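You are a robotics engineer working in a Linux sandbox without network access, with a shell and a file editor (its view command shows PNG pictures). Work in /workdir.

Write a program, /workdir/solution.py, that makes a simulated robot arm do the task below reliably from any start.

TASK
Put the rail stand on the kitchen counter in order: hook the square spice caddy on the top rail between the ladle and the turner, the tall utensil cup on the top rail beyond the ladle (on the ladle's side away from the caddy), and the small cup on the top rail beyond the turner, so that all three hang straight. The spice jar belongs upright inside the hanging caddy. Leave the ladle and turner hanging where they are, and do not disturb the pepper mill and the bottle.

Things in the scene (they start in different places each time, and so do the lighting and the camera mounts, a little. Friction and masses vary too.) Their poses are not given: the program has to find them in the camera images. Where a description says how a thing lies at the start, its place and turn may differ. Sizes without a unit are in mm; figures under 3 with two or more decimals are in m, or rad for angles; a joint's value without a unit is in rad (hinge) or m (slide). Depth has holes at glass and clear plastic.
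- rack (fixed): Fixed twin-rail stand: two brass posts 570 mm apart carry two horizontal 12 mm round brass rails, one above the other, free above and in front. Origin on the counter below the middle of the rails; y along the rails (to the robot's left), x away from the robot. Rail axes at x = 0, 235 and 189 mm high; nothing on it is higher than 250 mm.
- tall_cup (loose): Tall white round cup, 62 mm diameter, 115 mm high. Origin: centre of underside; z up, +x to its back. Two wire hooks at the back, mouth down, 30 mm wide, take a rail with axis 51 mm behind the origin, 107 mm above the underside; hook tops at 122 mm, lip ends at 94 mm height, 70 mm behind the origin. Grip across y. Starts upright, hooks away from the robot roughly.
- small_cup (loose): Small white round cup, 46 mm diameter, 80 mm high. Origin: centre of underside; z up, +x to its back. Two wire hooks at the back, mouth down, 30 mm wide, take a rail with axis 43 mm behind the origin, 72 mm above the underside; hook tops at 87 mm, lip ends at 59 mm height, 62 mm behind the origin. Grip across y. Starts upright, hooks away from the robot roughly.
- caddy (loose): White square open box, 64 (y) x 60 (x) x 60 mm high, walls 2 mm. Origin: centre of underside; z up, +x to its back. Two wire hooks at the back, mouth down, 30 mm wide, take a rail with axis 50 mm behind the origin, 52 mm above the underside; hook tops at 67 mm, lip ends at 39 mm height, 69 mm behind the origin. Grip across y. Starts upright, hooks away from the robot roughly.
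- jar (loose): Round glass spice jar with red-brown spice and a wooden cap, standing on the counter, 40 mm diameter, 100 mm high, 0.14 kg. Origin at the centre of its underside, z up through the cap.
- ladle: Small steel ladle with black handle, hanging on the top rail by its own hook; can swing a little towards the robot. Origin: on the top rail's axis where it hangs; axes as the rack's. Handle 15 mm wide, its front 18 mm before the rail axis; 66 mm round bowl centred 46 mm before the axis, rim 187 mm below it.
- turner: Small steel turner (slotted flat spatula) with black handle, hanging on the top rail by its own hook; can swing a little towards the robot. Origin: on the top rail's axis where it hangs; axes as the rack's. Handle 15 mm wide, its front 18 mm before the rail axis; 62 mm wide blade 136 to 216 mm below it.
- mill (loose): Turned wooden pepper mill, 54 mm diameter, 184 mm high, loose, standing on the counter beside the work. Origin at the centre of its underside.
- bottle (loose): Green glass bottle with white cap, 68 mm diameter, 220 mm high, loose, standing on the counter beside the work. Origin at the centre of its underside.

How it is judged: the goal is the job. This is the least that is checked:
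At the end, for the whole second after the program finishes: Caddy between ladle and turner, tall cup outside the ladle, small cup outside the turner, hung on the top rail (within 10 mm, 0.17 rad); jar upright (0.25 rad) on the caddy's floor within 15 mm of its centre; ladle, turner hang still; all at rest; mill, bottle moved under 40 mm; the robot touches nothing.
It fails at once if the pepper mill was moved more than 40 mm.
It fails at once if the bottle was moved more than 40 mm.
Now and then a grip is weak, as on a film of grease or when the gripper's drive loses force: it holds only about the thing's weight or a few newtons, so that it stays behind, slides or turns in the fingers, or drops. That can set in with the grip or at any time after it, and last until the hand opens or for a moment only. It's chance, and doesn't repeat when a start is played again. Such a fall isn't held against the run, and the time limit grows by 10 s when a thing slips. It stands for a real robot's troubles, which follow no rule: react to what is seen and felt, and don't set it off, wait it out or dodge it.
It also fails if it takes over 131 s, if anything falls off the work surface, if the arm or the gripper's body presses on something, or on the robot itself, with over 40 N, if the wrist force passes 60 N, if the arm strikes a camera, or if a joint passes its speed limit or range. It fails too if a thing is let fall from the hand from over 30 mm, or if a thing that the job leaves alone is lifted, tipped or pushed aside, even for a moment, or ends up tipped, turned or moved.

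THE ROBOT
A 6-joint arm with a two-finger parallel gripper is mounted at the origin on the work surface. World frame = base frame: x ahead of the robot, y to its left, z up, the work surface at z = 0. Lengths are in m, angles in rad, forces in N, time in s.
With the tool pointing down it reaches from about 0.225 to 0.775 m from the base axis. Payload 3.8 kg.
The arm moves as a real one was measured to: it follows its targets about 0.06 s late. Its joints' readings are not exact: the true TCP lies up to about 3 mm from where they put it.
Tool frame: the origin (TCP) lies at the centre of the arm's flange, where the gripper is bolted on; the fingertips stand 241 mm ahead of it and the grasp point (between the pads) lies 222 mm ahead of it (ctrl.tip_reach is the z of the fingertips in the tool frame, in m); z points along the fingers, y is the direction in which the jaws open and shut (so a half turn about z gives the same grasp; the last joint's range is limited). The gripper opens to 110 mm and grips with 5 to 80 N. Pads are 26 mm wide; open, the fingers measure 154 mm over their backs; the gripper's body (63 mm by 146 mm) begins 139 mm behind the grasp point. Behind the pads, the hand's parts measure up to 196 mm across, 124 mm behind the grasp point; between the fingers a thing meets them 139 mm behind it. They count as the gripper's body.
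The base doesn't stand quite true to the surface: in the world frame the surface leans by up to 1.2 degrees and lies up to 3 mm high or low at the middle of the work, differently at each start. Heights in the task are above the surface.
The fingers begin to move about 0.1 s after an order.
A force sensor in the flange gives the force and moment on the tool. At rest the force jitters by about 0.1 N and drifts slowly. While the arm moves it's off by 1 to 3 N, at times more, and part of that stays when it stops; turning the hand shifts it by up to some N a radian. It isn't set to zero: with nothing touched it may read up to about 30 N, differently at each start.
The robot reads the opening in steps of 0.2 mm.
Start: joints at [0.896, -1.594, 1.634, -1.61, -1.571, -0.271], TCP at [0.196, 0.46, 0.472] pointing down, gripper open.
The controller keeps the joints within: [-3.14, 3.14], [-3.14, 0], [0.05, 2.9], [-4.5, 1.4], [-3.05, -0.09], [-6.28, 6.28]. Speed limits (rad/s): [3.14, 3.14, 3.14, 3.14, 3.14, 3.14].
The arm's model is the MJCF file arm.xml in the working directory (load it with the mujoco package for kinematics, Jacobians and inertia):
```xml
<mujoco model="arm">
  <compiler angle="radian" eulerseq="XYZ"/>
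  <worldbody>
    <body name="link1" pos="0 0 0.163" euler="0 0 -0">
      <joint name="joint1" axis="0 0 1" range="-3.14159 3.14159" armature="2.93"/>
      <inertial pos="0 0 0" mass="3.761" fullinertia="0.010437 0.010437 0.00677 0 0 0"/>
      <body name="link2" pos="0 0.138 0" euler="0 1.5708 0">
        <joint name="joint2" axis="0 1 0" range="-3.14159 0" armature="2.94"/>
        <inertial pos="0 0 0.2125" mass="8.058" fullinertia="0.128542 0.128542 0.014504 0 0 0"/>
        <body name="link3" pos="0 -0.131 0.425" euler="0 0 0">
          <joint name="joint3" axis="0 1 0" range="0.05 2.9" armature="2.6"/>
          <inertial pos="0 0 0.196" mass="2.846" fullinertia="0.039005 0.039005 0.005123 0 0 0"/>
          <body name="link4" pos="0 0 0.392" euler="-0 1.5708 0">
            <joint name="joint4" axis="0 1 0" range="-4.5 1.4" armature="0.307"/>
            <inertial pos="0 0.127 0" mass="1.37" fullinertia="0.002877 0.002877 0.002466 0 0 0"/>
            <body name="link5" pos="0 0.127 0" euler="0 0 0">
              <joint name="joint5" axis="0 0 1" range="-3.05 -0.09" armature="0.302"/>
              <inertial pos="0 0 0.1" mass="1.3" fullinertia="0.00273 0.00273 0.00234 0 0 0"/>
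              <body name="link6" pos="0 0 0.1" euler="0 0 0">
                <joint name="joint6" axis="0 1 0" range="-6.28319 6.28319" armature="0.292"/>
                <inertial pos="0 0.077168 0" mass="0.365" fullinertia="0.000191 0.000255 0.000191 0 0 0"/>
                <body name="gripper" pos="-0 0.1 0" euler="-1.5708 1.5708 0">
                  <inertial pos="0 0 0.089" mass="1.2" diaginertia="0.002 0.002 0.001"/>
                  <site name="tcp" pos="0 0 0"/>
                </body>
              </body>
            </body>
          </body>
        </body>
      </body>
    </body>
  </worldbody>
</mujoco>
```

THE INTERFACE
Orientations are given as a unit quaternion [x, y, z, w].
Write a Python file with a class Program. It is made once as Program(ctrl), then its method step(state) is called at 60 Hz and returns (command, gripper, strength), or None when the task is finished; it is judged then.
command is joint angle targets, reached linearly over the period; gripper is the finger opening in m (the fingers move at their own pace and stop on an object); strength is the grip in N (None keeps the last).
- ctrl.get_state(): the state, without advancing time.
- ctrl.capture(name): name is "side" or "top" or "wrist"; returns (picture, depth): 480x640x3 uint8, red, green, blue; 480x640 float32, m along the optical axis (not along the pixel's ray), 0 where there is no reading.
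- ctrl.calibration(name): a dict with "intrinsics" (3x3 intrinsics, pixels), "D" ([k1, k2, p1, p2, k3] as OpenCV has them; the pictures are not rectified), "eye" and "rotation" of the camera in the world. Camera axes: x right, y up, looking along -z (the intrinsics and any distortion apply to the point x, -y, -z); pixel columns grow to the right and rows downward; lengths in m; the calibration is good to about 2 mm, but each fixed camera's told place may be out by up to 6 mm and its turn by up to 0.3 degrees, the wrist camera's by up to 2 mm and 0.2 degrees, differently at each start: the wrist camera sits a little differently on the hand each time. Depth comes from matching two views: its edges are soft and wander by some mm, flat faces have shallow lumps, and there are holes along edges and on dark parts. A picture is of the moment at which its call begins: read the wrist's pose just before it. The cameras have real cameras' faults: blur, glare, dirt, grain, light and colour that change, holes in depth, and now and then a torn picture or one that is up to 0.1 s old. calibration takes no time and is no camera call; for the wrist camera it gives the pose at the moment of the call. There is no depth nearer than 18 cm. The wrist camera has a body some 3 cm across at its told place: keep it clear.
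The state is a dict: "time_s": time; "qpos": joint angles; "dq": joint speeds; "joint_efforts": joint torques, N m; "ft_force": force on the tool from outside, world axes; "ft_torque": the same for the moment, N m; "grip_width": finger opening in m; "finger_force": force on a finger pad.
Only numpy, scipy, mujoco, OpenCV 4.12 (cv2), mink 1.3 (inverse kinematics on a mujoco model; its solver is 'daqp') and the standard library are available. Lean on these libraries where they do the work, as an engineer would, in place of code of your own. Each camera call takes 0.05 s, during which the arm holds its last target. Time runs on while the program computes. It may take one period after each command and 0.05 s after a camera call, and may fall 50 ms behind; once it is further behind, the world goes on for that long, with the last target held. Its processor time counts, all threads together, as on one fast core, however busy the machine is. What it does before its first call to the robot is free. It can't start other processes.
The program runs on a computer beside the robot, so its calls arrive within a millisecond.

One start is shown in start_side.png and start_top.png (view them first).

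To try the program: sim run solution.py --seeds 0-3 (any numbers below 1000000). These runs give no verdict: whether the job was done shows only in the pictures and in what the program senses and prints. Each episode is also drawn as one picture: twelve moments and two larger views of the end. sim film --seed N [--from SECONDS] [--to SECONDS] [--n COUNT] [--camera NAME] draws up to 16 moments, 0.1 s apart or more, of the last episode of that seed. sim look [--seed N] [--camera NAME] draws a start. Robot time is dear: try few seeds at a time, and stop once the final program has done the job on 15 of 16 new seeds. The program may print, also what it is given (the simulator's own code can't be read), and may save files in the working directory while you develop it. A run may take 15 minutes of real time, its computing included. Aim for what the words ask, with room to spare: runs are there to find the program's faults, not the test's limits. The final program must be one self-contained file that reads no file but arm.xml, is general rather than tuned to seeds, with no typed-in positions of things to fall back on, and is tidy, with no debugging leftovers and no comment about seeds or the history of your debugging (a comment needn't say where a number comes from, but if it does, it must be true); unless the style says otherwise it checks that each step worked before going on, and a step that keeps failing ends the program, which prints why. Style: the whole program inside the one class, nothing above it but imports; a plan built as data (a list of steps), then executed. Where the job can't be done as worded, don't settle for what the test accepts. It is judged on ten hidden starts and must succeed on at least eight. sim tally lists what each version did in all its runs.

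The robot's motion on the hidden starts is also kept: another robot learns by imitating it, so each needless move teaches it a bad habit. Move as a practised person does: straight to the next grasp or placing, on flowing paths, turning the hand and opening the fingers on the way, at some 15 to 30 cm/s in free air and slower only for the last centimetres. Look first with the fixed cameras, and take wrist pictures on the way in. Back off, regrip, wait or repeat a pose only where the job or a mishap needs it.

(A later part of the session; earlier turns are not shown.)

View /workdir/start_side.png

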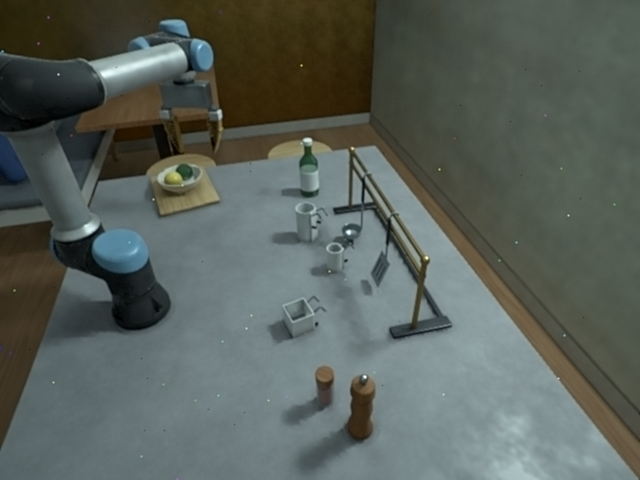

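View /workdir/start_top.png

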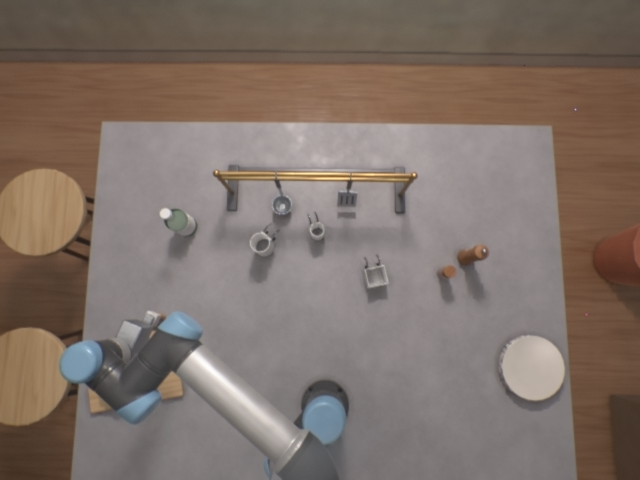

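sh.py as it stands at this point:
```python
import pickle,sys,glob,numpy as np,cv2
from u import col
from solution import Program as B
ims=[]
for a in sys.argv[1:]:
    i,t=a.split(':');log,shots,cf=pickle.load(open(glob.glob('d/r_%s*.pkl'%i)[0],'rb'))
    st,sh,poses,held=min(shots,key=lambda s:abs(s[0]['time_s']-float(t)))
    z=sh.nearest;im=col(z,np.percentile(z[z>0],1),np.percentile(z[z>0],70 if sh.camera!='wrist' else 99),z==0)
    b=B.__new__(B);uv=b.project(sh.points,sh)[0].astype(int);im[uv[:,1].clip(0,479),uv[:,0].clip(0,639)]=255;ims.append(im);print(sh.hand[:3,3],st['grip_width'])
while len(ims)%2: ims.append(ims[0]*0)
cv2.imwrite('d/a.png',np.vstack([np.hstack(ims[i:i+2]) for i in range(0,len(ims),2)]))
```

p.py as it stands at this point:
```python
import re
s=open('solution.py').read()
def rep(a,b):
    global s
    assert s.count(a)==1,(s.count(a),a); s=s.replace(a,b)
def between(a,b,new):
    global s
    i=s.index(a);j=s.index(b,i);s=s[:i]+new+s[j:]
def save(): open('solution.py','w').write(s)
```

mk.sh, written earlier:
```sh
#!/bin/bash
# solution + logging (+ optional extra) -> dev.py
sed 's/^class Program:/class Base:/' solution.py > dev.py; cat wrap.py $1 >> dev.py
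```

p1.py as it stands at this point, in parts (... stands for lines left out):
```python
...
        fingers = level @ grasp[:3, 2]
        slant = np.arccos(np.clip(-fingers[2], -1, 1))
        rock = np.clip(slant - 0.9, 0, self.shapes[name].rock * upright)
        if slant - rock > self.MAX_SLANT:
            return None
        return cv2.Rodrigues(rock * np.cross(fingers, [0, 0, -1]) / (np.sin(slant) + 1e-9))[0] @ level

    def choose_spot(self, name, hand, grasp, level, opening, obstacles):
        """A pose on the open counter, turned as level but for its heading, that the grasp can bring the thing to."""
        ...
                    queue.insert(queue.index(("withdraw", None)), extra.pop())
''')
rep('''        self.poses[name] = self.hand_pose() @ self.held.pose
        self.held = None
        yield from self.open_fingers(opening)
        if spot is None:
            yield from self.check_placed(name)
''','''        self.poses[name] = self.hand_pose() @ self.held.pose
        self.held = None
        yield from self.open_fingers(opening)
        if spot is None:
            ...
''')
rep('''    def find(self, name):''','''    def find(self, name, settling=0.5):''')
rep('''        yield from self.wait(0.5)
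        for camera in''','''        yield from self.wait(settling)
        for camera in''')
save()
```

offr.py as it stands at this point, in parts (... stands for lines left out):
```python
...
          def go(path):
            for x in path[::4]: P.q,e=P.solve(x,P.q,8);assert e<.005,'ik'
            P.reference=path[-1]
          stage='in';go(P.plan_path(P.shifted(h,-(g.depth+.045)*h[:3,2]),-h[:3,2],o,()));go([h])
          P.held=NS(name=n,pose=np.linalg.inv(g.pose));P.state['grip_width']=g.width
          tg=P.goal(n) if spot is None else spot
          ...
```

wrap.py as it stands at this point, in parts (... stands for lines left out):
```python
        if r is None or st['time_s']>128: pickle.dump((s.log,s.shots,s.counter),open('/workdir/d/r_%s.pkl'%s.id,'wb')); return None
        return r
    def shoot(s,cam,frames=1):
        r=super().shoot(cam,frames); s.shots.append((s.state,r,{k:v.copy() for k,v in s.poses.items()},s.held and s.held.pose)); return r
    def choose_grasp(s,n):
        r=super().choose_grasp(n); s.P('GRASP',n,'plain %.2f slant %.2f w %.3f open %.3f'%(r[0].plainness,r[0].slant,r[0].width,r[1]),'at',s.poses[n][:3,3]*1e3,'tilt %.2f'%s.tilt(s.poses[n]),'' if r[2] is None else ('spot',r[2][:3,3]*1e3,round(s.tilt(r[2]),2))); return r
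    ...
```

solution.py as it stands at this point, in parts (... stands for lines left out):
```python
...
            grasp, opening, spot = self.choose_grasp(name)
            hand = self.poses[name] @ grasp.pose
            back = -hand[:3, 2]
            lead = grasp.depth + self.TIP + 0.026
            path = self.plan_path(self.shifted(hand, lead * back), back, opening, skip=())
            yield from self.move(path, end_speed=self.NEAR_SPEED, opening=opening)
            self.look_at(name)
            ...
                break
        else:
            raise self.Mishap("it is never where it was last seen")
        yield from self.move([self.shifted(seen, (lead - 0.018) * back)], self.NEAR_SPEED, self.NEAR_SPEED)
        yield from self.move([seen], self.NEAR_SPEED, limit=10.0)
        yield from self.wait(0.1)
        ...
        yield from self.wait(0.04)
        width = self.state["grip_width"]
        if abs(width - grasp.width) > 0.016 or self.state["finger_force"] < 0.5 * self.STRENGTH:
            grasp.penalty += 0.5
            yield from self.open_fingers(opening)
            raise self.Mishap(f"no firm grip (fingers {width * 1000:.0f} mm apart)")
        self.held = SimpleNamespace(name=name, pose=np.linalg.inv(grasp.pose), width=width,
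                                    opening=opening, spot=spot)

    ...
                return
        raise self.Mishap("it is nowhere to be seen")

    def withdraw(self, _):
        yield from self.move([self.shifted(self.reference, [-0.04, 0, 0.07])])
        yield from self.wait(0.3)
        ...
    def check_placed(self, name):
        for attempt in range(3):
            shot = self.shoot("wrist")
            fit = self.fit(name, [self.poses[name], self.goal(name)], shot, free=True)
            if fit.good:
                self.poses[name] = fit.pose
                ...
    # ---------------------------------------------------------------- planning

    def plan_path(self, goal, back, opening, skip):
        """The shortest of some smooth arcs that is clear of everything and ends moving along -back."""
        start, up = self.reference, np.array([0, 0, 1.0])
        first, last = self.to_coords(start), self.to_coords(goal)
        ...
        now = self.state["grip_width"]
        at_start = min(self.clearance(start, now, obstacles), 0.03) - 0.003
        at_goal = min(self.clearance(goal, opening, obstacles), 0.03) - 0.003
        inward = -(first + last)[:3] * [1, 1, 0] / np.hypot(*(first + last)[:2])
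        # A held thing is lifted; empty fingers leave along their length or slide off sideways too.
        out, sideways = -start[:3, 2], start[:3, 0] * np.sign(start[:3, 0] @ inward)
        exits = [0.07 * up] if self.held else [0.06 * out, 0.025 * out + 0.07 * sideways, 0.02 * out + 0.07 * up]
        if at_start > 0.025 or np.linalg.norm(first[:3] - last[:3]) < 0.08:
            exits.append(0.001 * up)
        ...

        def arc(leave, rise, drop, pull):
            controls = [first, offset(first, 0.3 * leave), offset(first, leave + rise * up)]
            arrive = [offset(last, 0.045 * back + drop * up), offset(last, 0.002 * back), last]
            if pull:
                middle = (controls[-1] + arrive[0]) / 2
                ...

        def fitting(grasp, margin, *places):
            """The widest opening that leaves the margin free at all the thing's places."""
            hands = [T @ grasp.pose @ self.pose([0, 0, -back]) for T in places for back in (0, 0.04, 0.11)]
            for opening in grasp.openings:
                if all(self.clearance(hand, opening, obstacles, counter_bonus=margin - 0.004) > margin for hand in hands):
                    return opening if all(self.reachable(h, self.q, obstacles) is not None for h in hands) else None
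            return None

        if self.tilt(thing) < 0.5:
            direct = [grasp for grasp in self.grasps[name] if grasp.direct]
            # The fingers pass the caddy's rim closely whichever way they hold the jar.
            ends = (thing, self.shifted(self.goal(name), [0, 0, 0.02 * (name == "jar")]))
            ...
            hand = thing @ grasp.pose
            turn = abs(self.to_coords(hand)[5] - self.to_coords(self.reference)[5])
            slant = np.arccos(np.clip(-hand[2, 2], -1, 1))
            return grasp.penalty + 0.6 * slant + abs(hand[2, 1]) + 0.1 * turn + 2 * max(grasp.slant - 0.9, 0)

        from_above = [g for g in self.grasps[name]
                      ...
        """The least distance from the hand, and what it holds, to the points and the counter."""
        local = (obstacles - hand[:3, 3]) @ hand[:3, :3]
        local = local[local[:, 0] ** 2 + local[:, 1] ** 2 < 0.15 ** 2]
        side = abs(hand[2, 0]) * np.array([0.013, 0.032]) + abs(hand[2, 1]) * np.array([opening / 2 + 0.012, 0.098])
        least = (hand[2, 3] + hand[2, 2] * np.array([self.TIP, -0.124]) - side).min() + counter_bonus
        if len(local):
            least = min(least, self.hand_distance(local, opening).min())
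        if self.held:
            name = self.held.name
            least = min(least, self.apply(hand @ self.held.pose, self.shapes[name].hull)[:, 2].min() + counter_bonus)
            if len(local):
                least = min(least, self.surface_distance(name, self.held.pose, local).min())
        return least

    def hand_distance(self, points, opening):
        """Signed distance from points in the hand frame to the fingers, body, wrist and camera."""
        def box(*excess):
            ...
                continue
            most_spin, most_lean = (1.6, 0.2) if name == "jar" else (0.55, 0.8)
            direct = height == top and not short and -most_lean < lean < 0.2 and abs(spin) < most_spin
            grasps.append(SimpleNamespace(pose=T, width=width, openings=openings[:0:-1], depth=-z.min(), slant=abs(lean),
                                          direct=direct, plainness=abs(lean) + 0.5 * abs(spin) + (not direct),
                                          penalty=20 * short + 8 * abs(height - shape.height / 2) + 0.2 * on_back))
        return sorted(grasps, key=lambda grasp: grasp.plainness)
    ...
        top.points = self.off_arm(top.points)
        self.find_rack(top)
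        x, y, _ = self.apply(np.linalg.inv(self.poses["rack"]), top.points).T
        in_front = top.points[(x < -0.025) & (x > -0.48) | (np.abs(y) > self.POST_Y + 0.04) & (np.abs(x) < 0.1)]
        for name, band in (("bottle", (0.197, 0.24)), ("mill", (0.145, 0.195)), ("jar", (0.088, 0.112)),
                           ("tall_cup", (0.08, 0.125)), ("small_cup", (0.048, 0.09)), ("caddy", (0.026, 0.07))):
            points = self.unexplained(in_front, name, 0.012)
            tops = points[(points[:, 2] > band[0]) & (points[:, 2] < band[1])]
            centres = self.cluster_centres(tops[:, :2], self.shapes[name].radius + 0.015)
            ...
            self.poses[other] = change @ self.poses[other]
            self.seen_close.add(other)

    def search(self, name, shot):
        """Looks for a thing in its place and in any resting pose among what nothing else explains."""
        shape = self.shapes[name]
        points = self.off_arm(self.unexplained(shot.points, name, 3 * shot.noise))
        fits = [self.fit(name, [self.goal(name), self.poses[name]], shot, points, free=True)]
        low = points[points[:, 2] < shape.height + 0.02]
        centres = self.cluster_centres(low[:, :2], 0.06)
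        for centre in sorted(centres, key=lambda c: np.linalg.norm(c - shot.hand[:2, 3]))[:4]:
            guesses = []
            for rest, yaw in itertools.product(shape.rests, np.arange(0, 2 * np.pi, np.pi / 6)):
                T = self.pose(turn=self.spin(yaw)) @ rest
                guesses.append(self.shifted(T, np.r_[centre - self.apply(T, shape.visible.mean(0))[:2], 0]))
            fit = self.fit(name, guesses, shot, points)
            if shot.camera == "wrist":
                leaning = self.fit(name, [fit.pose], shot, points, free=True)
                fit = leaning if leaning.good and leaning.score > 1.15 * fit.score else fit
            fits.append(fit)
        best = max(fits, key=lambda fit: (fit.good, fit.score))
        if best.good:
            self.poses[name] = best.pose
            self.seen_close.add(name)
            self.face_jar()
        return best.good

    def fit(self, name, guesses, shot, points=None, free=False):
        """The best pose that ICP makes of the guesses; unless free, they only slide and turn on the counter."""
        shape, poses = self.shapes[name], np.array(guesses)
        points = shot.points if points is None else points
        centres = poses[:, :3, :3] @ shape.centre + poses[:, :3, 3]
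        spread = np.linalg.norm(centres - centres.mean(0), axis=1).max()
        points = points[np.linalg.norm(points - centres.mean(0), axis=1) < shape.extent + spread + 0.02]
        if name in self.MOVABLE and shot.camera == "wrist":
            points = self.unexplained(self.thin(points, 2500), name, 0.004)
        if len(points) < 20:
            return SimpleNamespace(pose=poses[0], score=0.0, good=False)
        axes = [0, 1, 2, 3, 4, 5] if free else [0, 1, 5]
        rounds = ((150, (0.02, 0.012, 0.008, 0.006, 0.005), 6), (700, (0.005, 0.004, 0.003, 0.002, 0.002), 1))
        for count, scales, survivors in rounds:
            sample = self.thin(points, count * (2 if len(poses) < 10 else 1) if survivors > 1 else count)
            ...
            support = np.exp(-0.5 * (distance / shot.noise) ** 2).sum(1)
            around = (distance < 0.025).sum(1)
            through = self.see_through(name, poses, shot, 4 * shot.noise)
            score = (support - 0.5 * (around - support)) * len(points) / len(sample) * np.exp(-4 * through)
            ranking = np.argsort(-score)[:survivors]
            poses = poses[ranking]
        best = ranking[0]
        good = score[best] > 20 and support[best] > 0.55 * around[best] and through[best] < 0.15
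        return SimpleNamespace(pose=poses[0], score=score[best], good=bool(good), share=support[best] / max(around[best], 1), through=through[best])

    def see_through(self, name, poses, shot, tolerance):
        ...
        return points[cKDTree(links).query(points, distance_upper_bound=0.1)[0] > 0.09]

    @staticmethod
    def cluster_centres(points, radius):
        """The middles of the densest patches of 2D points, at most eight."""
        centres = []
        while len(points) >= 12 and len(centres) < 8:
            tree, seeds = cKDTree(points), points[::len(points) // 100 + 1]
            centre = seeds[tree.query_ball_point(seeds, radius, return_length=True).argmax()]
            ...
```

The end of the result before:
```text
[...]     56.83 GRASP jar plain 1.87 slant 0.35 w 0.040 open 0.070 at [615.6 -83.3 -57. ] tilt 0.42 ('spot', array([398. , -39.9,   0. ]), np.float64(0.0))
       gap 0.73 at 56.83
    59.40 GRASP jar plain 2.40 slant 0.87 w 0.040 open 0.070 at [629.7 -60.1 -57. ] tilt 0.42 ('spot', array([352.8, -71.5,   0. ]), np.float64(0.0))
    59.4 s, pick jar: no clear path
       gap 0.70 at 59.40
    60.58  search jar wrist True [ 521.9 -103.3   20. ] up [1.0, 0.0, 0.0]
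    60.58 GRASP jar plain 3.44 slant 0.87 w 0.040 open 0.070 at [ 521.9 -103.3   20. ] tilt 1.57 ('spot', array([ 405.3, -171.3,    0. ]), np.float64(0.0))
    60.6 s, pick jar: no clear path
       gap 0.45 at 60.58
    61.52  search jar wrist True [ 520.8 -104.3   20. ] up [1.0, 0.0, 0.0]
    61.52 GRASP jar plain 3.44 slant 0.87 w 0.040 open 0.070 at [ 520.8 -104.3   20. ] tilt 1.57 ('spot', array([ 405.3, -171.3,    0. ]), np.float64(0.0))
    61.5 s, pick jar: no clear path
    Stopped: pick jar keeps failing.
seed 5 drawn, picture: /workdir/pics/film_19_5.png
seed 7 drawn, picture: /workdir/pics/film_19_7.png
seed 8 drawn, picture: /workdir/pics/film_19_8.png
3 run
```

```bash
cd /workdir; sim film --seed 5 --from 37.6 --to 39.1 --n 4 --camera side; sim film --seed 8 --from 36 --to 60 --n 12 --camera side;  sim film --seed 5 --from 37.8 --to 42 --n 8 --camera top; python sh.py 23499_16613:37.08 23499_16613:37.12 23499_16613:56.83 23499_16613:60.58; wc -l solution.py; ls -la d/r_*
```

```text
picture: /workdir/pics/part_0_5.png
picture: /workdir/pics/part_1_8.png
picture: /workdir/pics/part_2_5.png
[ 0.52108095 -0.08610033  0.36235954] 0.1092
[ 0.52107656 -0.08610518  0.36229572] 0.10962000000000001
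[0.53552408 0.14071994 0.22074343] 0.09009
[ 0.55136391 -0.03601168  0.06907482] 0.06993
1110 solution.py
-rw-r--r-- 1 agent agent 28295154 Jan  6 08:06 d/r_22736_4995.pkl
-rw-r--r-- 1 agent agent 25915837 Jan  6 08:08 d/r_22837_6579.pkl
-rw-r--r-- 1 agent agent 25785536 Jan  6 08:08 d/r_22837_6581.pkl
-rw-r--r-- 1 agent agent 25819594 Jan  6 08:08 d/r_22837_6582.pkl
-rw-r--r-- 1 agent agent 25616966 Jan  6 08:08 d/r_22837_6584.pkl
-rw-r--r-- 1 agent agent 29662159 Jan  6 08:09 d/r_22915_12379.pkl
-rw-r--r-- 1 agent agent 43014846 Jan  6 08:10 d/r_22915_12380.pkl
-rw-r--r-- 1 agent agent 67108864 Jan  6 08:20 d/r_23499_16609.pkl
-rw-r--r-- 1 agent agent 53301666 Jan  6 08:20 d/r_23499_16613.pkl
-rw-r--r-- 1 agent agent 56088188 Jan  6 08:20 d/r_23499_16614.pkl
```

View /workdir/pics/part_2_5.png

View /workdir/pics/part_1_8.png

View /workdir/d/a.png

View /workdir/pics/part_0_5.png

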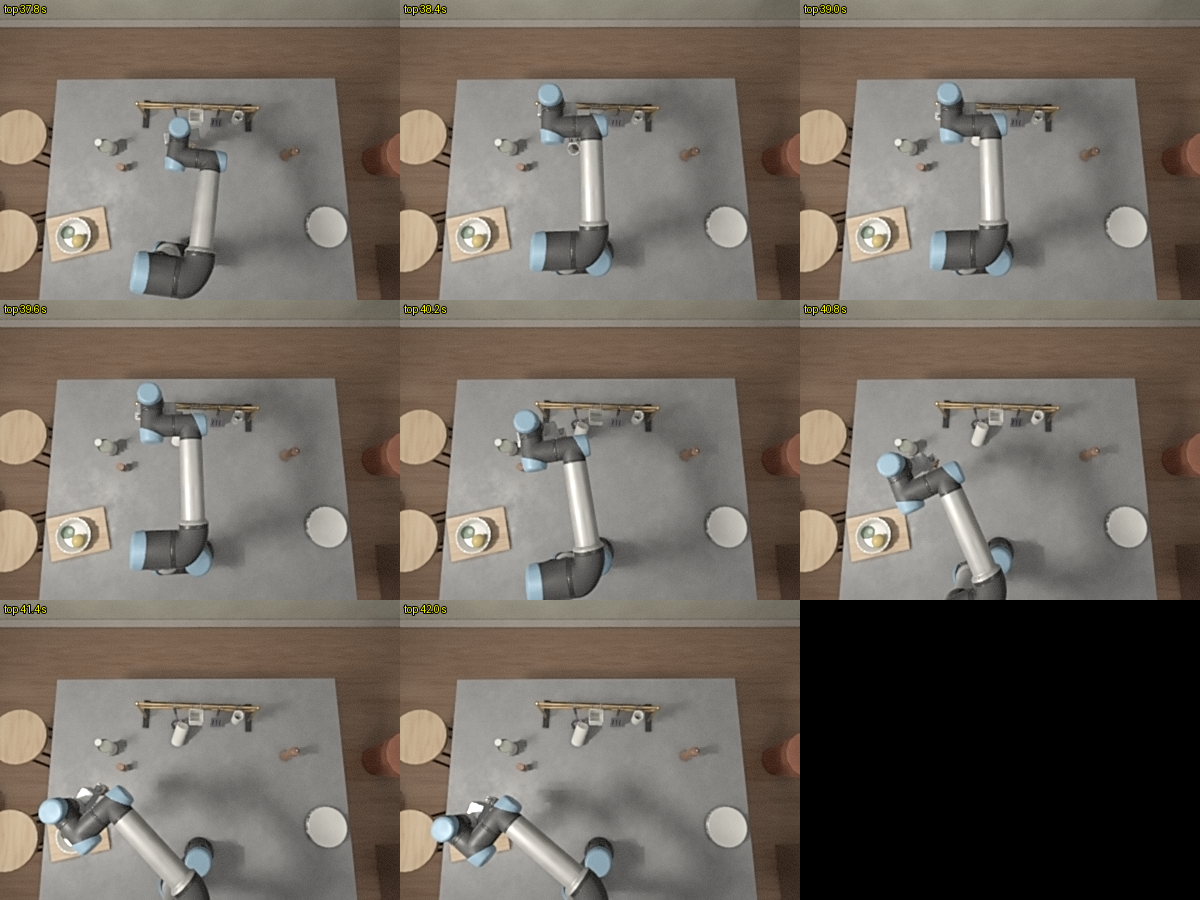

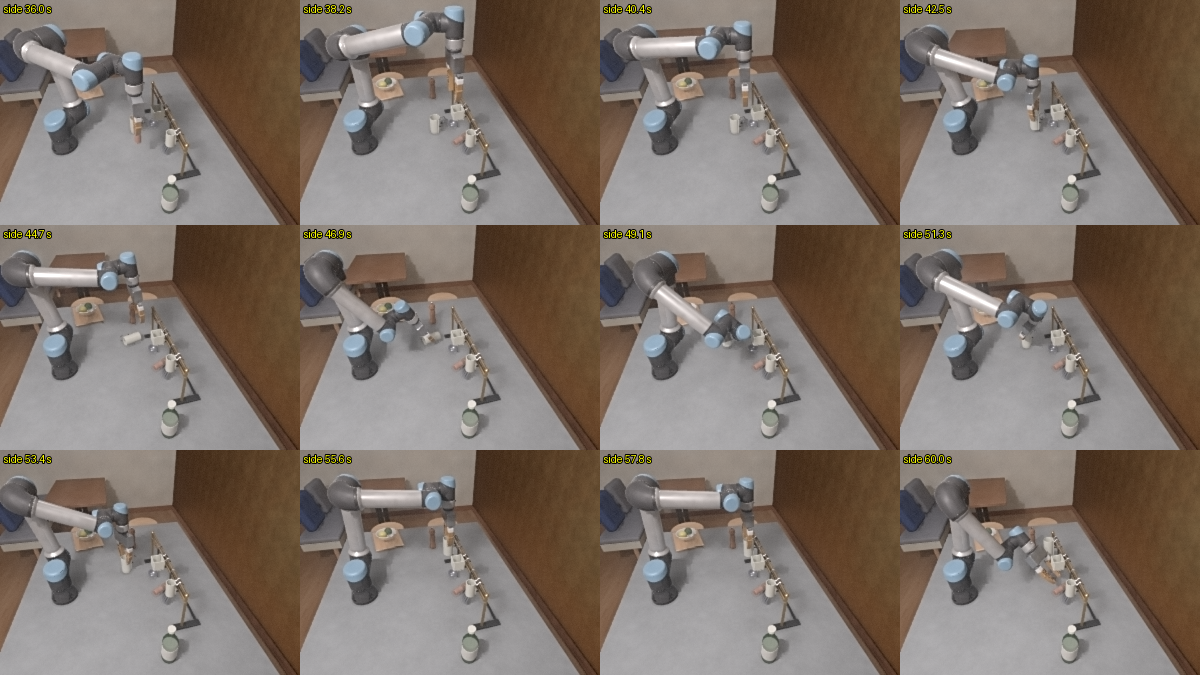

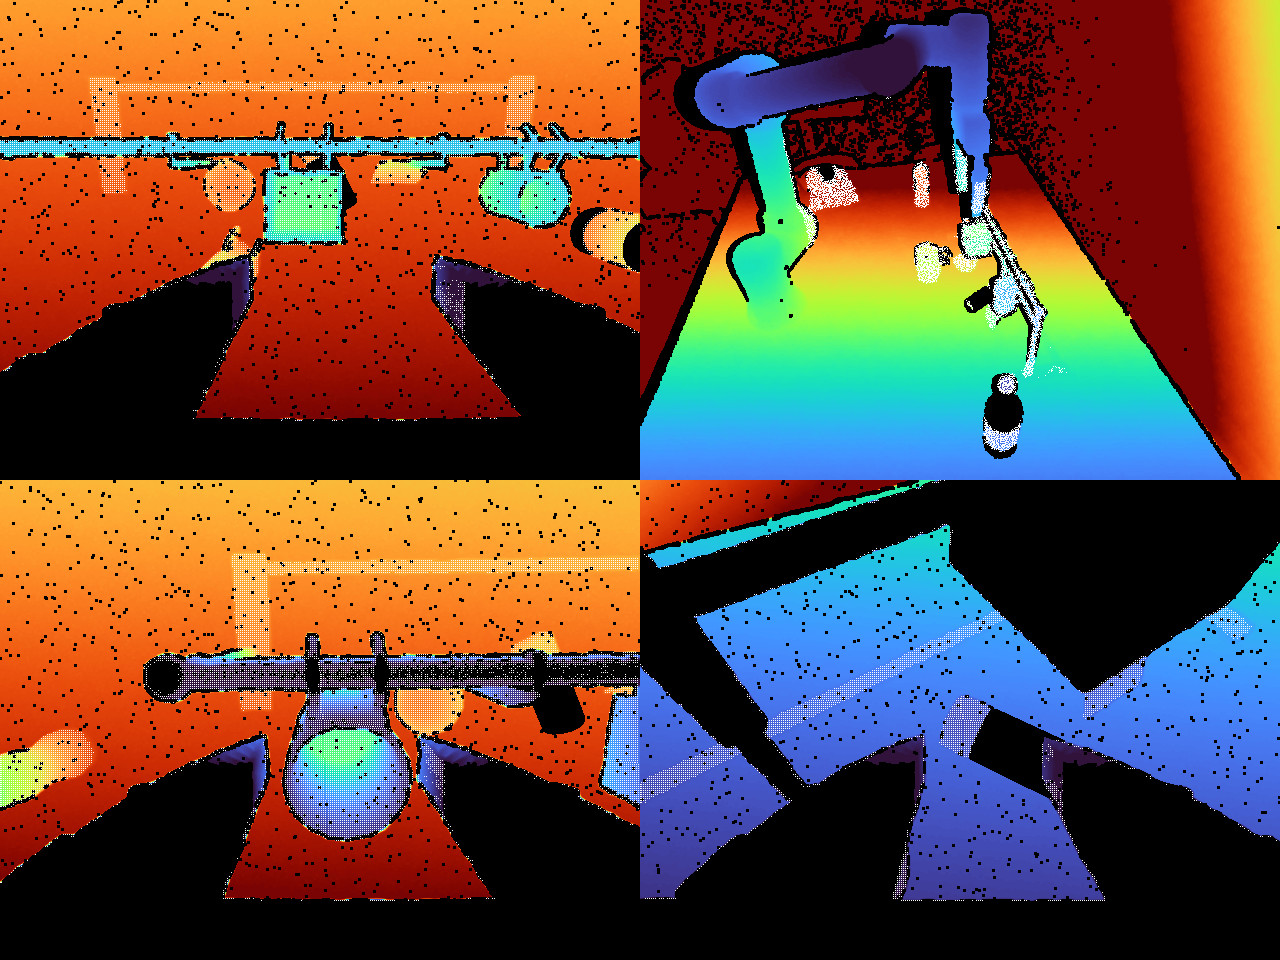

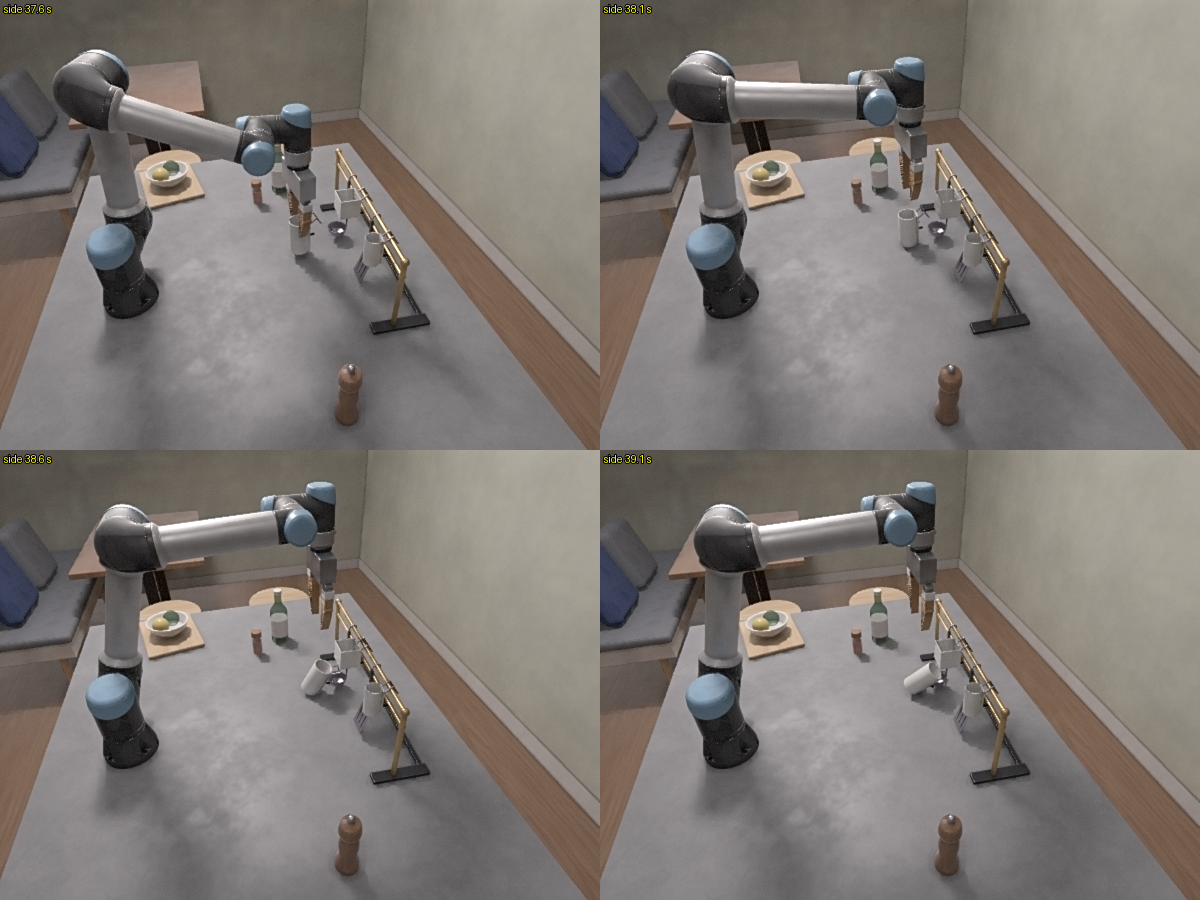

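```bash
cd /workdir; rm d/r_*; cat > p1.py <<'E'
from p import *
between('        yield from self.wait(settling)','    def withdraw','''        yield from self.wait(settling)
        fell = self.poses[name][:2, 3]
        if self.search(name, self.shoot("wrist")) or (yield from self.peer_at(name, fell)):
            return
        yield from self.move_aside(name, self.home)
        strays = self.strays(name, self.shoot("top", 3))
        for centre in self.nearest_clusters(strays, fell)[:3]:
            if (yield from self.peer_at(name, centre)):
                return
        raise self.Mishap("it is nowhere to be seen")

    def peer_at(self, name, place):
        """Searches a place from where neither the fingers nor the rack are in the wrist camera's way."""
        x, y, _ = self.apply(np.linalg.inv(self.poses["rack"]), np.r_[place, 0])
        view = self.poses["rack"] @ self.pose([min(x - 0.08, -0.17), y, 0.27], self.HAND_DOWN)
        view[:2, 3] *= max(1.0, 0.3 / np.hypot(*view[:2, 3]))
        yield from self.move_aside(name, view)
        return self.search(name, self.shoot("wrist"))

    def move_aside(self, lost, hand):
        path = self.plan_path(hand, None, self.MAX_OPENING, [lost] if self.poses[lost][2, 3] > 0.06 else [])
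        yield from self.move(path, opening=self.MAX_OPENING)
        yield from self.wait(0.3)

''')
between('    def search(self','    def fit(self','''    def search(self, name, shot):
        """Looks for a thing in a wrist picture, and for any other that it may have knocked over."""
        if not self.locate(name, shot):
            return False
        for other in self.MOVABLE:
            if other != name and self.see_through(other, self.poses[other][None], shot, 0.02)[0] > 0.3:
                self.locate(other, shot)
        return True

    def locate(self, name, shot):
        """Tries the thing's place, where it was last, and every way of lying among the stray points."""
        shape, points = self.shapes[name], self.strays(name, shot)
        fits = [self.fit(name, [self.goal(name), self.poses[name]], shot, points, free=True)]
        for centre in self.nearest_clusters(points, self.poses[name][:2, 3])[:3]:
            guesses = [self.pose(turn=self.spin(yaw)) @ rest for rest in shape.rests for yaw in np.arange(12) * np.pi / 6]
            guesses = [self.shifted(T, np.r_[centre - self.apply(T, shape.visible.mean(0))[:2], 0]) for T in guesses]
            fits.append(self.fit(name, guesses, shot, points))
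            fits.append(self.fit(name, guesses, shot, points, free=True))
        # A pose that rests plainly on the counter is preferred to one that fits hardly better.
        best = max(fits, key=lambda fit: fit.good * fit.score * (1.0 if fit.free else 1.15))
        if not best.good or best.score < 80:
            return False
        self.poses[name] = best.pose
        self.seen_close.add(name)
        self.face_jar()
        return True

    def strays(self, name, shot):
        """The points that belong to no other known thing, nor to the arm or the counter's clutter."""
        points = self.off_arm(self.unexplained(shot.points, name, 3 * shot.noise))
        return points[self.clutter.query(points[:, :2], distance_upper_bound=0.04)[0] > 0.03]

    def nearest_clusters(self, points, place):
        centres = self.cluster_centres(points[points[:, 2] < 0.13, :2], 0.06, most=16)
        return sorted(centres, key=lambda centre: np.linalg.norm(centre - place))

''')
rep("def cluster_centres(points, radius):","def cluster_centres(points, radius, most=8):")
rep("2D points, at most eight.","2D points.")
rep("len(centres) < 8","len(centres) < most")
rep('''        in_front = top.points[(x < -0.025) & (x > -0.48) | (np.abs(y) > self.POST_Y + 0.04) & (np.abs(x) < 0.1)]
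''','''        in_front = top.points[(x < -0.025) & (x > -0.48) | (np.abs(y) > self.POST_Y + 0.04) & (np.abs(x) < 0.1)]
        everything = np.vstack([top.points, self.off_arm(side.points)])
        self.clutter = cKDTree(everything[self.apply(np.linalg.inv(self.poses["rack"]), everything)[:, 0] < -0.48, :2])
''')
rep("        self.held = None\n        self.routine","        self.clutter = None\n        self.last_shots = []\n        self.held = None\n        self.routine")
rep("score=0.0, good=False)","score=0.0, good=False, free=free)")
rep("* np.exp(-4 * through)\n","* np.exp(-4 * through)\n            score *= (poses[:, 2, :3] @ shape.probes.T).min(1) + poses[:, 2, 3] > -0.008     # not sunk in the counter\n")
rep("good=bool(good), share","good=bool(good), free=free, share")
rep("""            fit = self.fit(name, [self.poses[name], self.goal""","""            fit = self.fit(name, [self.poses[name], self.goal""")
# paths
rep('''"""The shortest of some smooth arcs that is clear of everything and ends moving along -back."""''','''"""The shortest of some smooth arcs that is clear of everything; it ends moving along -back, if given."""''')
rep("0.02 * out + 0.07 * up]","0.02 * out + 0.07 * up, 0.16 * out]")
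rep("        inward = -(first","        entry = 0.001 * up if back is None else 0.045 * back\n        inward = -(first")
rep("[offset(last, 0.045 * back + drop * up), offset(last, 0.002 * back), last]","[offset(last, entry + drop * up), offset(last, 0.05 * entry), last]")
rep("for back in (0, 0.04, 0.11)]","for back in (0, 0.04, grasp.lead, grasp.lead + 0.03)]")
rep("is not None for h in hands) else None","is not None for h in hands[::3]) else None")
rep("depth=-z.min(),","lead=self.TIP + 0.026 - z.min(),")
rep("            lead = grasp.depth + self.TIP + 0.026\n","")
rep("self.shifted(hand, lead * back)","self.shifted(hand, grasp.lead * back)")
rep("(lead - 0.018)","(grasp.lead - 0.018)")
rep('''            path = self.plan_path(self.shifted(hand, grasp.lead * back), back, opening, skip=())
''','''            grasp.tries += 1
            path = self.plan_path(self.shifted(hand, grasp.lead * back), back, opening, skip=())
''')
rep("            grasp.penalty += 0.5\n","")
rep("        self.held = SimpleNamespace(name=name,","        grasp.tries = 0\n        self.held = SimpleNamespace(name=name,")
rep("return grasp.penalty + 0.6 * slant","return grasp.penalty + 0.5 * max(grasp.tries - 1, 0) + 0.6 * slant")
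rep("                                          direct=direct, plainness","                                          tries=0, direct=direct, plainness")
rep("direct = [grasp for grasp in self.grasps[name] if grasp.direct]","direct = [grasp for grasp in self.grasps[name] if grasp.direct and grasp.tries < 3]")
rep('''        if slant - rock > self.MAX_SLANT:
            return None
        return cv2.Rodrigues(rock * np.cross(fingers, [0, 0, -1]) / (np.sin(slant) + 1e-9))[0] @ level
''','''        level = cv2.Rodrigues(rock * np.cross(fingers, [0, 0, -1]) / (np.sin(slant) + 1e-9))[0] @ level
        hand = self.pose([0, 0, -(self.shapes[name].hull @ level[2]).min()], level) @ grasp
        return level if slant - rock < self.MAX_SLANT and self.hand_height(hand, self.MAX_OPENING) > 0.003 else None
''')
between("        side = abs(hand[2, 0])","        if len(local):\n            least = min(least, self.hand_d","        least = self.hand_height(hand, opening) + counter_bonus\n")
rep('''    def hand_distance(''','''    def hand_height(self, hand, opening):
        """The height of the lowest corner of the fingertips or of the body."""
        side = abs(hand[2, 0]) * np.array([0.013, 0.032]) + abs(hand[2, 1]) * np.array([opening / 2 + 0.012, 0.098])
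        return (hand[2, 3] + hand[2, 2] * np.array([self.TIP, -0.124]) - side).min()

    def hand_distance(''')
save()
E
python p1.py; sed -i 's/(g.depth+.045)/g.lead/' offr.py; OMP_NUM_THREADS=1 OPENBLAS_NUM_THREADS=1 python offr.py | grep -v "^(" | grep -v "near [12]\?[0-9] "
sed -i "s/s.shots.append((s.state,r,/s.shots=s.shots[-24:]; s.shots.append((s.state,r,/" wrap.py
./mk.sh drop.py; sim run dev.py --seeds 5,8,9 | grep -v -E "rail dx|confirm|gap"
```

```text
5.037648439407349 {'tall_cup': (3318, 30), 'jar': (7776, 39), 'small_cup': (2760, 26), 'caddy': (866, 6)}
[0.226  0.6119 1.4518]
seed 5: ran (40.16 s, 1.82 s of it while the program computed)
  peaks (forces smoothed over 0.04 s; joint_speed as a share of its limit): {'wrist_N': 43.35, 'joint_speed': 0.56}
  printed:
    id 23782_27799
     0.20 GRASP small_cup plain 0.00 slant 0.00 w 0.044 open 0.074 at [ 498.6 -157.1    0. ] tilt 0.00 
     5.30 INJECT drop small_cup z 108
    5.7 s, place small_cup: it slipped out of the fingers
     6.23  search small_cup wrist True [ 536.9 -180.2   22. ] up [1.0, 0.0, 0.0]
     6.23 GRASP small_cup plain 1.87 slant 0.87 w 0.044 open 0.074 at [ 536.9 -180.2   22. ] tilt 1.57 ('spot', array([ 312.4, -144.2,   -0.6]), np.float64(0.0))
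    10.78  fit small_cup 1 w d [-5.  -1.4  4.2] [-0.5  5.5  0.5] sc 879 sh 0.80 th 0.17 lift 0.7 BAD
    10.78  fit small_cup 28 w d [-6.  -0.8 -2. ] [-0.3  5.7 -3.8] sc 1633 sh 0.83 th 0.02 lift 0.7 
    13.00  search small_cup wrist True [ 311.9 -143.2    0. ] up [0.0, 0.0, 1.0]
    13.00 GRASP small_cup plain 0.00 slant 0.00 w 0.044 open 0.074 at [ 311.9 -143.2    0. ] tilt 0.00 
    17.37  fit small_cup 1 w d [0.6 0.4 0.9] [ 0.4 -0.1 -0.3] sc 1210 sh 0.83 th 0.02 lift -0.2 
    18.78 PLACED small_cup [ 1.1 -1.7  1.4] [-0.4 -0.7 -2. ]
    18.78 GRASP caddy plain 0.00 slant 0.00 w 0.062 open 0.092 at [ 382.5 -310.5    0. ] tilt 0.00 
    23.13 INJECT drop caddy z 193
    23.6 s, place caddy: it slipped out of the fingers
    24.07  search caddy wrist True [565.5 -33.5   0. ] up [0.0, 0.0, 1.0]
    24.07 GRASP caddy plain 0.17 slant 0.17 w 0.062 open 0.076 at [565.5 -33.5   0. ] tilt 0.00 
    27.79  fit caddy 1 w d [ 0.5  0.2 -0.1] [-0.2  0.1  0. ] sc 1570 sh 0.89 th 0.01 lift -0.1 
    29.21 PLACED caddy [-0.1 -0.  -0.1] [ 0.1 -0.4 -0. ]
    29.21 GRASP tall_cup plain 0.00 slant 0.00 w 0.060 open 0.090 at [525.5  64.1   0. ] tilt 0.00 
    31.94 INJECT drop tall_cup z 66
    32.4 s, place tall_cup: it slipped out of the fingers
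    32.88  search tall_cup wrist True [575.9 118.9  22.3] up [-0.54, 0.29, 0.79]
    32.88 GRASP tall_cup plain 1.96 slant 0.70 w 0.062 open 0.092 at [575.9 118.9  22.3] tilt 0.66 ('spot', array([497.9,  54.4,  -0.6]), np.float64(0.0))
    34.00  search tall_cup wrist True [568.3 115.3  32.3] up [0.22, 0.98, -0.0]
    34.00 GRASP tall_cup plain 3.53 slant 1.75 w 0.075 open 0.105 at [568.3 115.3  32.3] tilt 1.57 ('spot', array([569.4,  88.6,  30.2]), np.float64(1.57))
    38.7 s, place tall_cup: bumped into something (20 N)
    38.7 s, set_down tall_cup: no free spot to put it down
    38.7 s, set_down tall_cup: no free spot to put it down
    38.7 s, set_down tall_cup: no free spot to put it down
    38.7 s, set_down tall_cup: no free spot to put it down
    Stopped: set_down tall_cup keeps failing.
seed 8: ran (88.76 s, 2.81 s of it while the program computed)
  peaks (forces smoothed over 0.04 s; joint_speed as a share of its limit): {'wrist_N': 17.04, 'joint_speed': 0.53}
  printed:
    id 23782_27800
     0.20 GRASP caddy plain 0.00 slant 0.00 w 0.062 open 0.092 at [452.1 278.7   0. ] tilt 0.00 
     4.15 INJECT drop caddy z 146
    4.6 s, place caddy: it slipped out of the fingers
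     5.08  search caddy wrist True [455.9 135.6   0. ] up [0.0, 0.0, 1.0]
     5.08 GRASP caddy plain 1.79 slant 0.00 w 0.058 open 0.088 at [455.9 135.6   0. ] tilt 0.00 ('spot', array([385.8, 174. ,  -2. ]), np.float64(0.0))
     8.74  fit caddy 1 w d [-1.9  0.5 -0. ] [0.3 0.1 0.2] sc 2039 sh 0.90 th 0.01 lift 0.1 
    10.78  search caddy wrist True [386.3 173.9   0. ] up [0.0, 0.0, 1.0]
    10.78 GRASP caddy plain 0.00 slant 0.00 w 0.062 open 0.092 at [386.3 173.9   0. ] tilt 0.00 
    15.38  fit caddy 1 w d [0.7 1.5 0.1] [ 0.1 -0.1  0.2] sc 1728 sh 0.89 th 0.00 lift 0.4 
    16.85 PLACED caddy [0.8 0.2 0.2] [ 0.2 -0.5  0.2]
    16.85 GRASP small_cup plain 0.17 slant 0.17 w 0.044 open 0.074 at [422.4 -82.9   0. ] tilt 0.00 
    19.87 INJECT drop small_cup z 110
    20.3 s, place small_cup: it slipped out of the fingers
    20.80  search small_cup wrist True [ 459.5 -113.7   24.2] up [0.97, -0.25, -0.0]
    20.80 GRASP small_cup plain 2.53 slant 1.40 w 0.046 open 0.076 at [ 459.5 -113.7   24.2] tilt 1.57 ('spot', array([ 216.3, -279.7,    5.3]), np.float64(0.29))
    22.38  search small_cup wrist True [ 455.4 -114.3   24.2] up [-0.14, -0.99, 0.0]
    22.38 GRASP small_cup plain 3.14 slant 1.22 w 0.062 open 0.092 at [ 455.4 -114.3   24.2] tilt 1.57 ('spot', array([ 213.9, -305.5,    5.6]), np.float64(0.29))
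    26.27  fit small_cup 1 w d [ 2.4 -0.5 -4.4] [ 0.1  0.1 -6.2] sc 1973 sh 0.88 th 0.01 lift -1.3 
    28.59  search small_cup wrist True [ 215.  -305.6   -0. ] up [0.0, 0.0, 1.0]
    28.59 GRASP small_cup plain 0.00 slant 0.00 w 0.044 open 0.074 at [ 215.  -305.6   -0. ] tilt 0.00 
    33.82  fit small_cup 1 w d [0.6 0.8 1. ] [-0.3 -0.3 -0.6] sc 1267 sh 0.82 th 0.00 lift -0.1 
    35.30 PLACED small_cup [1.  1.1 1.9] [ 0.1 -1.1  1.2]
    35.30 GRASP jar plain 0.00 slant 0.00 w 0.040 open 0.070 at [ 360.6 -242.9    0. ] tilt 0.00 
    38.63 INJECT drop jar z 167
    39.1 s, place jar: it slipped out of the fingers
    39.57  search jar wrist False [ 498.9 -108.7  250. ] up [0.01, 0.0, 1.0]
    40.79  search jar wrist False [ 498.9 -108.7  250. ] up [0.01, 0.0, 1.0]
    46.63  search jar wrist False [ 498.9 -108.7  250. ] up [0.01, 0.0, 1.0]
    47.72  search jar wrist False [ 498.9 -108.7  250. ] up [0.01, 0.0, 1.0]
    49.12  search jar wrist False [ 498.9 -108.7  250. ] up [0.01, 0.0, 1.0]
    49.1 s, find jar: it is nowhere to be seen
    49.67  search jar wrist False [ 498.9 -108.7  250. ] up [0.01, 0.0, 1.0]
    50.66  search jar wrist False [ 498.9 -108.7  250. ] up [0.01, 0.0, 1.0]
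    56.46  search jar wrist False [ 498.9 -108.7  250. ] up [0.01, 0.0, 1.0]
    57.54  search jar wrist False [ 498.9 -108.7  250. ] up [0.01, 0.0, 1.0]
    58.94  search jar wrist False [ 498.9 -108.7  250. ] up [0.01, 0.0, 1.0]
    58.9 s, find jar: it is nowhere to be seen
    59.49  search jar wrist False [ 498.9 -108.7  250. ] up [0.01, 0.0, 1.0]
    60.44  search jar wrist False [ 498.9 -108.7  250. ] up [0.01, 0.0, 1.0]
    66.25  search jar wrist False [ 498.9 -108.7  250. ] up [0.01, 0.0, 1.0]
    67.33  search jar wrist False [ 498.9 -108.7  250. ] up [0.01, 0.0, 1.0]
    68.66  search jar wrist False [ 498.9 -108.7  250. ] up [0.01, 0.0, 1.0]
    68.7 s, find jar: it is nowhere to be seen
    69.21  search jar wrist False [ 498.9 -108.7  250. ] up [0.01, 0.0, 1.0]
    70.11  search jar wrist False [ 498.9 -108.7  250. ] up [0.01, 0.0, 1.0]
    75.94  search jar wrist False [ 498.9 -108.7  250. ] up [0.01, 0.0, 1.0]
    77.04  search jar wrist False [ 498.9 -108.7  250. ] up [0.01, 0.0, 1.0]
    78.46  search jar wrist False [ 498.9 -108.7  250. ] up [0.01, 0.0, 1.0]
    78.5 s, find jar: it is nowhere to be seen
    79.01  search jar wrist False [ 498.9 -108.7  250. ] up [0.01, 0.0, 1.0]
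    79.94  search jar wrist False [ 498.9 -108.7  250. ] up [0.01, 0.0, 1.0]
    85.76  search jar wrist False [ 498.9 -108.7  250. ] up [0.01, 0.0, 1.0]
    86.78  search jar wrist True [503.4 -69.2  16.8] up [0.99, -0.14, 0.03]
    86.8 s, pick jar: no grasp is clear of the things around it
    Stopped: pick jar keeps failing.
seed 9: ran (62.92 s, 1.68 s of it while the program computed)
  peaks (forces smoothed over 0.04 s; joint_speed as a share of its limit): {'wrist_N': 10.18, 'joint_speed': 0.55}
  printed:
    id 23782_27801
     0.20 GRASP caddy plain 0.00 slant 0.00 w 0.062 open 0.092 at [343.7 273.2   0. ] tilt 0.00 
     4.74 INJECT drop caddy z 210
    5.2 s, place caddy: it slipped out of the fingers
     5.67  search caddy wrist True [578.1  35.7  30.8] up [1.0, -0.0, -0.01]
     5.67 GRASP caddy plain 2.40 slant 1.40 w 0.062 open 0.092 at [578.1  35.7  30.8] tilt 1.58 ('spot', array([418.4, 228.5,  10.5]), np.float64(0.45))
     9.92  fit caddy 1 w d [-0.1 -0.9 -1.2] [ 0.   0.1 -0.1] sc 2167 sh 0.93 th 0.01 lift -0.0 
    11.97  search caddy wrist True [416.7 229.1   0. ] up [0.0, 0.0, 1.0]
    11.97 GRASP caddy plain 0.00 slant 0.00 w 0.062 open 0.092 at [416.7 229.1   0. ] tilt 0.00 
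    16.36  fit caddy 1 w d [ 0.5 -0.9 -0.2] [-0.5 -0.2  0.6] sc 1699 sh 0.89 th 0.00 lift -0.9 
    17.84 PLACED caddy [0.6 0.7 0. ] [ 0.5 -0.6  0.2]
    17.84 GRASP small_cup plain 0.00 slant 0.00 w 0.044 open 0.074 at [ 486.8 -112.8    0. ] tilt 0.00 
    20.89 INJECT drop small_cup z 94
    21.3 s, place small_cup: it slipped out of the fingers
    21.82  search small_cup wrist True [ 518.5 -176.8   22. ] up [1.0, 0.0, 0.0]
    21.82 GRASP small_cup plain 1.70 slant 0.70 w 0.044 open 0.058 at [ 518.5 -176.8   22. ] tilt 1.57 ('spot', array([ 388.2, -181.1,   -0.6]), np.float64(0.0))
    26.17  fit small_cup 1 w d [-0.2 -0.2  0.7] [ 0.4  0.2 -0.9] sc 1502 sh 0.84 th 0.04 lift -1.0 
    28.20  search small_cup wrist True [ 388.  -180.5   -0. ] up [0.0, 0.0, 1.0]
    28.20 GRASP small_cup plain 0.00 slant 0.00 w 0.044 open 0.074 at [ 388.  -180.5   -0. ] tilt 0.00 
    32.26  fit small_cup 1 w d [ 0.4 -0.1  0.8] [ 0.3 -0.3  2. ] sc 1154 sh 0.81 th 0.02 lift -0.5 
    33.73 PLACED small_cup [ 1.6 -1.6  1.6] [-0.5 -0.9 -1.4]
    33.73 GRASP jar plain 0.00 slant 0.00 w 0.040 open 0.070 at [ 527.1 -233.1    0. ] tilt 0.00 
    36.49 INJECT drop jar z 91
    36.9 s, place jar: it slipped out of the fingers
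    37.42  search jar wrist True [ 552.8 -167.4    0. ] up [0.0, 0.0, 1.0]
    37.42 GRASP jar plain 0.00 slant 0.00 w 0.040 open 0.070 at [ 552.8 -167.4    0. ] tilt 0.00 
    41.26  fit jar 1 w d [ 0.6 -0.8 -0.3] [-0.2 -0.1 -8.2] sc 959 sh 0.94 th 0.03 lift 0.1 
    41.26  fit caddy 1 w d [-3.7 -1.  -0.1] [-0.8 -0.4  0.5] sc 470 sh 0.75 th 0.00 lift 0.1 
    43.17 PLACED jar [ 0.2 -1.1 -0.3] [ -0.1   0.5 -17.1]
    43.17 GRASP tall_cup plain 0.00 slant 0.00 w 0.060 open 0.090 at [469.9  30.    0. ] tilt 0.00 
    46.14 INJECT drop tall_cup z 63
    46.6 s, place tall_cup: it slipped out of the fingers
    47.08  search tall_cup wrist True [506.2 139.   31.7] up [-0.04, -1.0, -0.0]
    47.08 GRASP tall_cup plain 3.01 slant 1.22 w 0.075 open 0.105 at [506.2 139.   31.7] tilt 1.57 ('spot', array([461.9, 183.5,   6.7]), np.float64(0.27))
    48.43 GRASP tall_cup plain 2.96 slant 1.05 w 0.078 open 0.108 at [504.4 139.2  32.2] tilt 1.57 ('spot', array([459.6, 189.1,   3.7]), np.float64(0.15))
    51.88  fit tall_cup 1 w d [ 6.7 -2.8  2.1] [-0.4 -1.2 -7.1] sc 2194 sh 0.93 th 0.00 lift -0.3 
    54.19  search tall_cup wrist True [465.4 191.6  -0. ] up [0.0, 0.0, 1.0]
    54.19 GRASP tall_cup plain 0.00 slant 0.00 w 0.060 open 0.090 at [465.4 191.6  -0. ] tilt 0.00 
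    59.09  fit tall_cup 1 w d [ 0.5 -0.3  0.8] [ 0.1 -0.2  0.2] sc 1266 sh 0.80 th 0.00 lift -0.3 
    60.51 PLACED tall_cup [ 1.1 -1.2  1.5] [-0.3 -0.9 -1.9]
    Done at 61.5 s: the containers hang and the jar is in the caddy.
seed 5 drawn, picture: /workdir/pics/film_22_5.png
seed 8 drawn, picture: /workdir/pics/film_22_8.png
seed 9 drawn, picture: /workdir/pics/film_22_9.png
3 run
```

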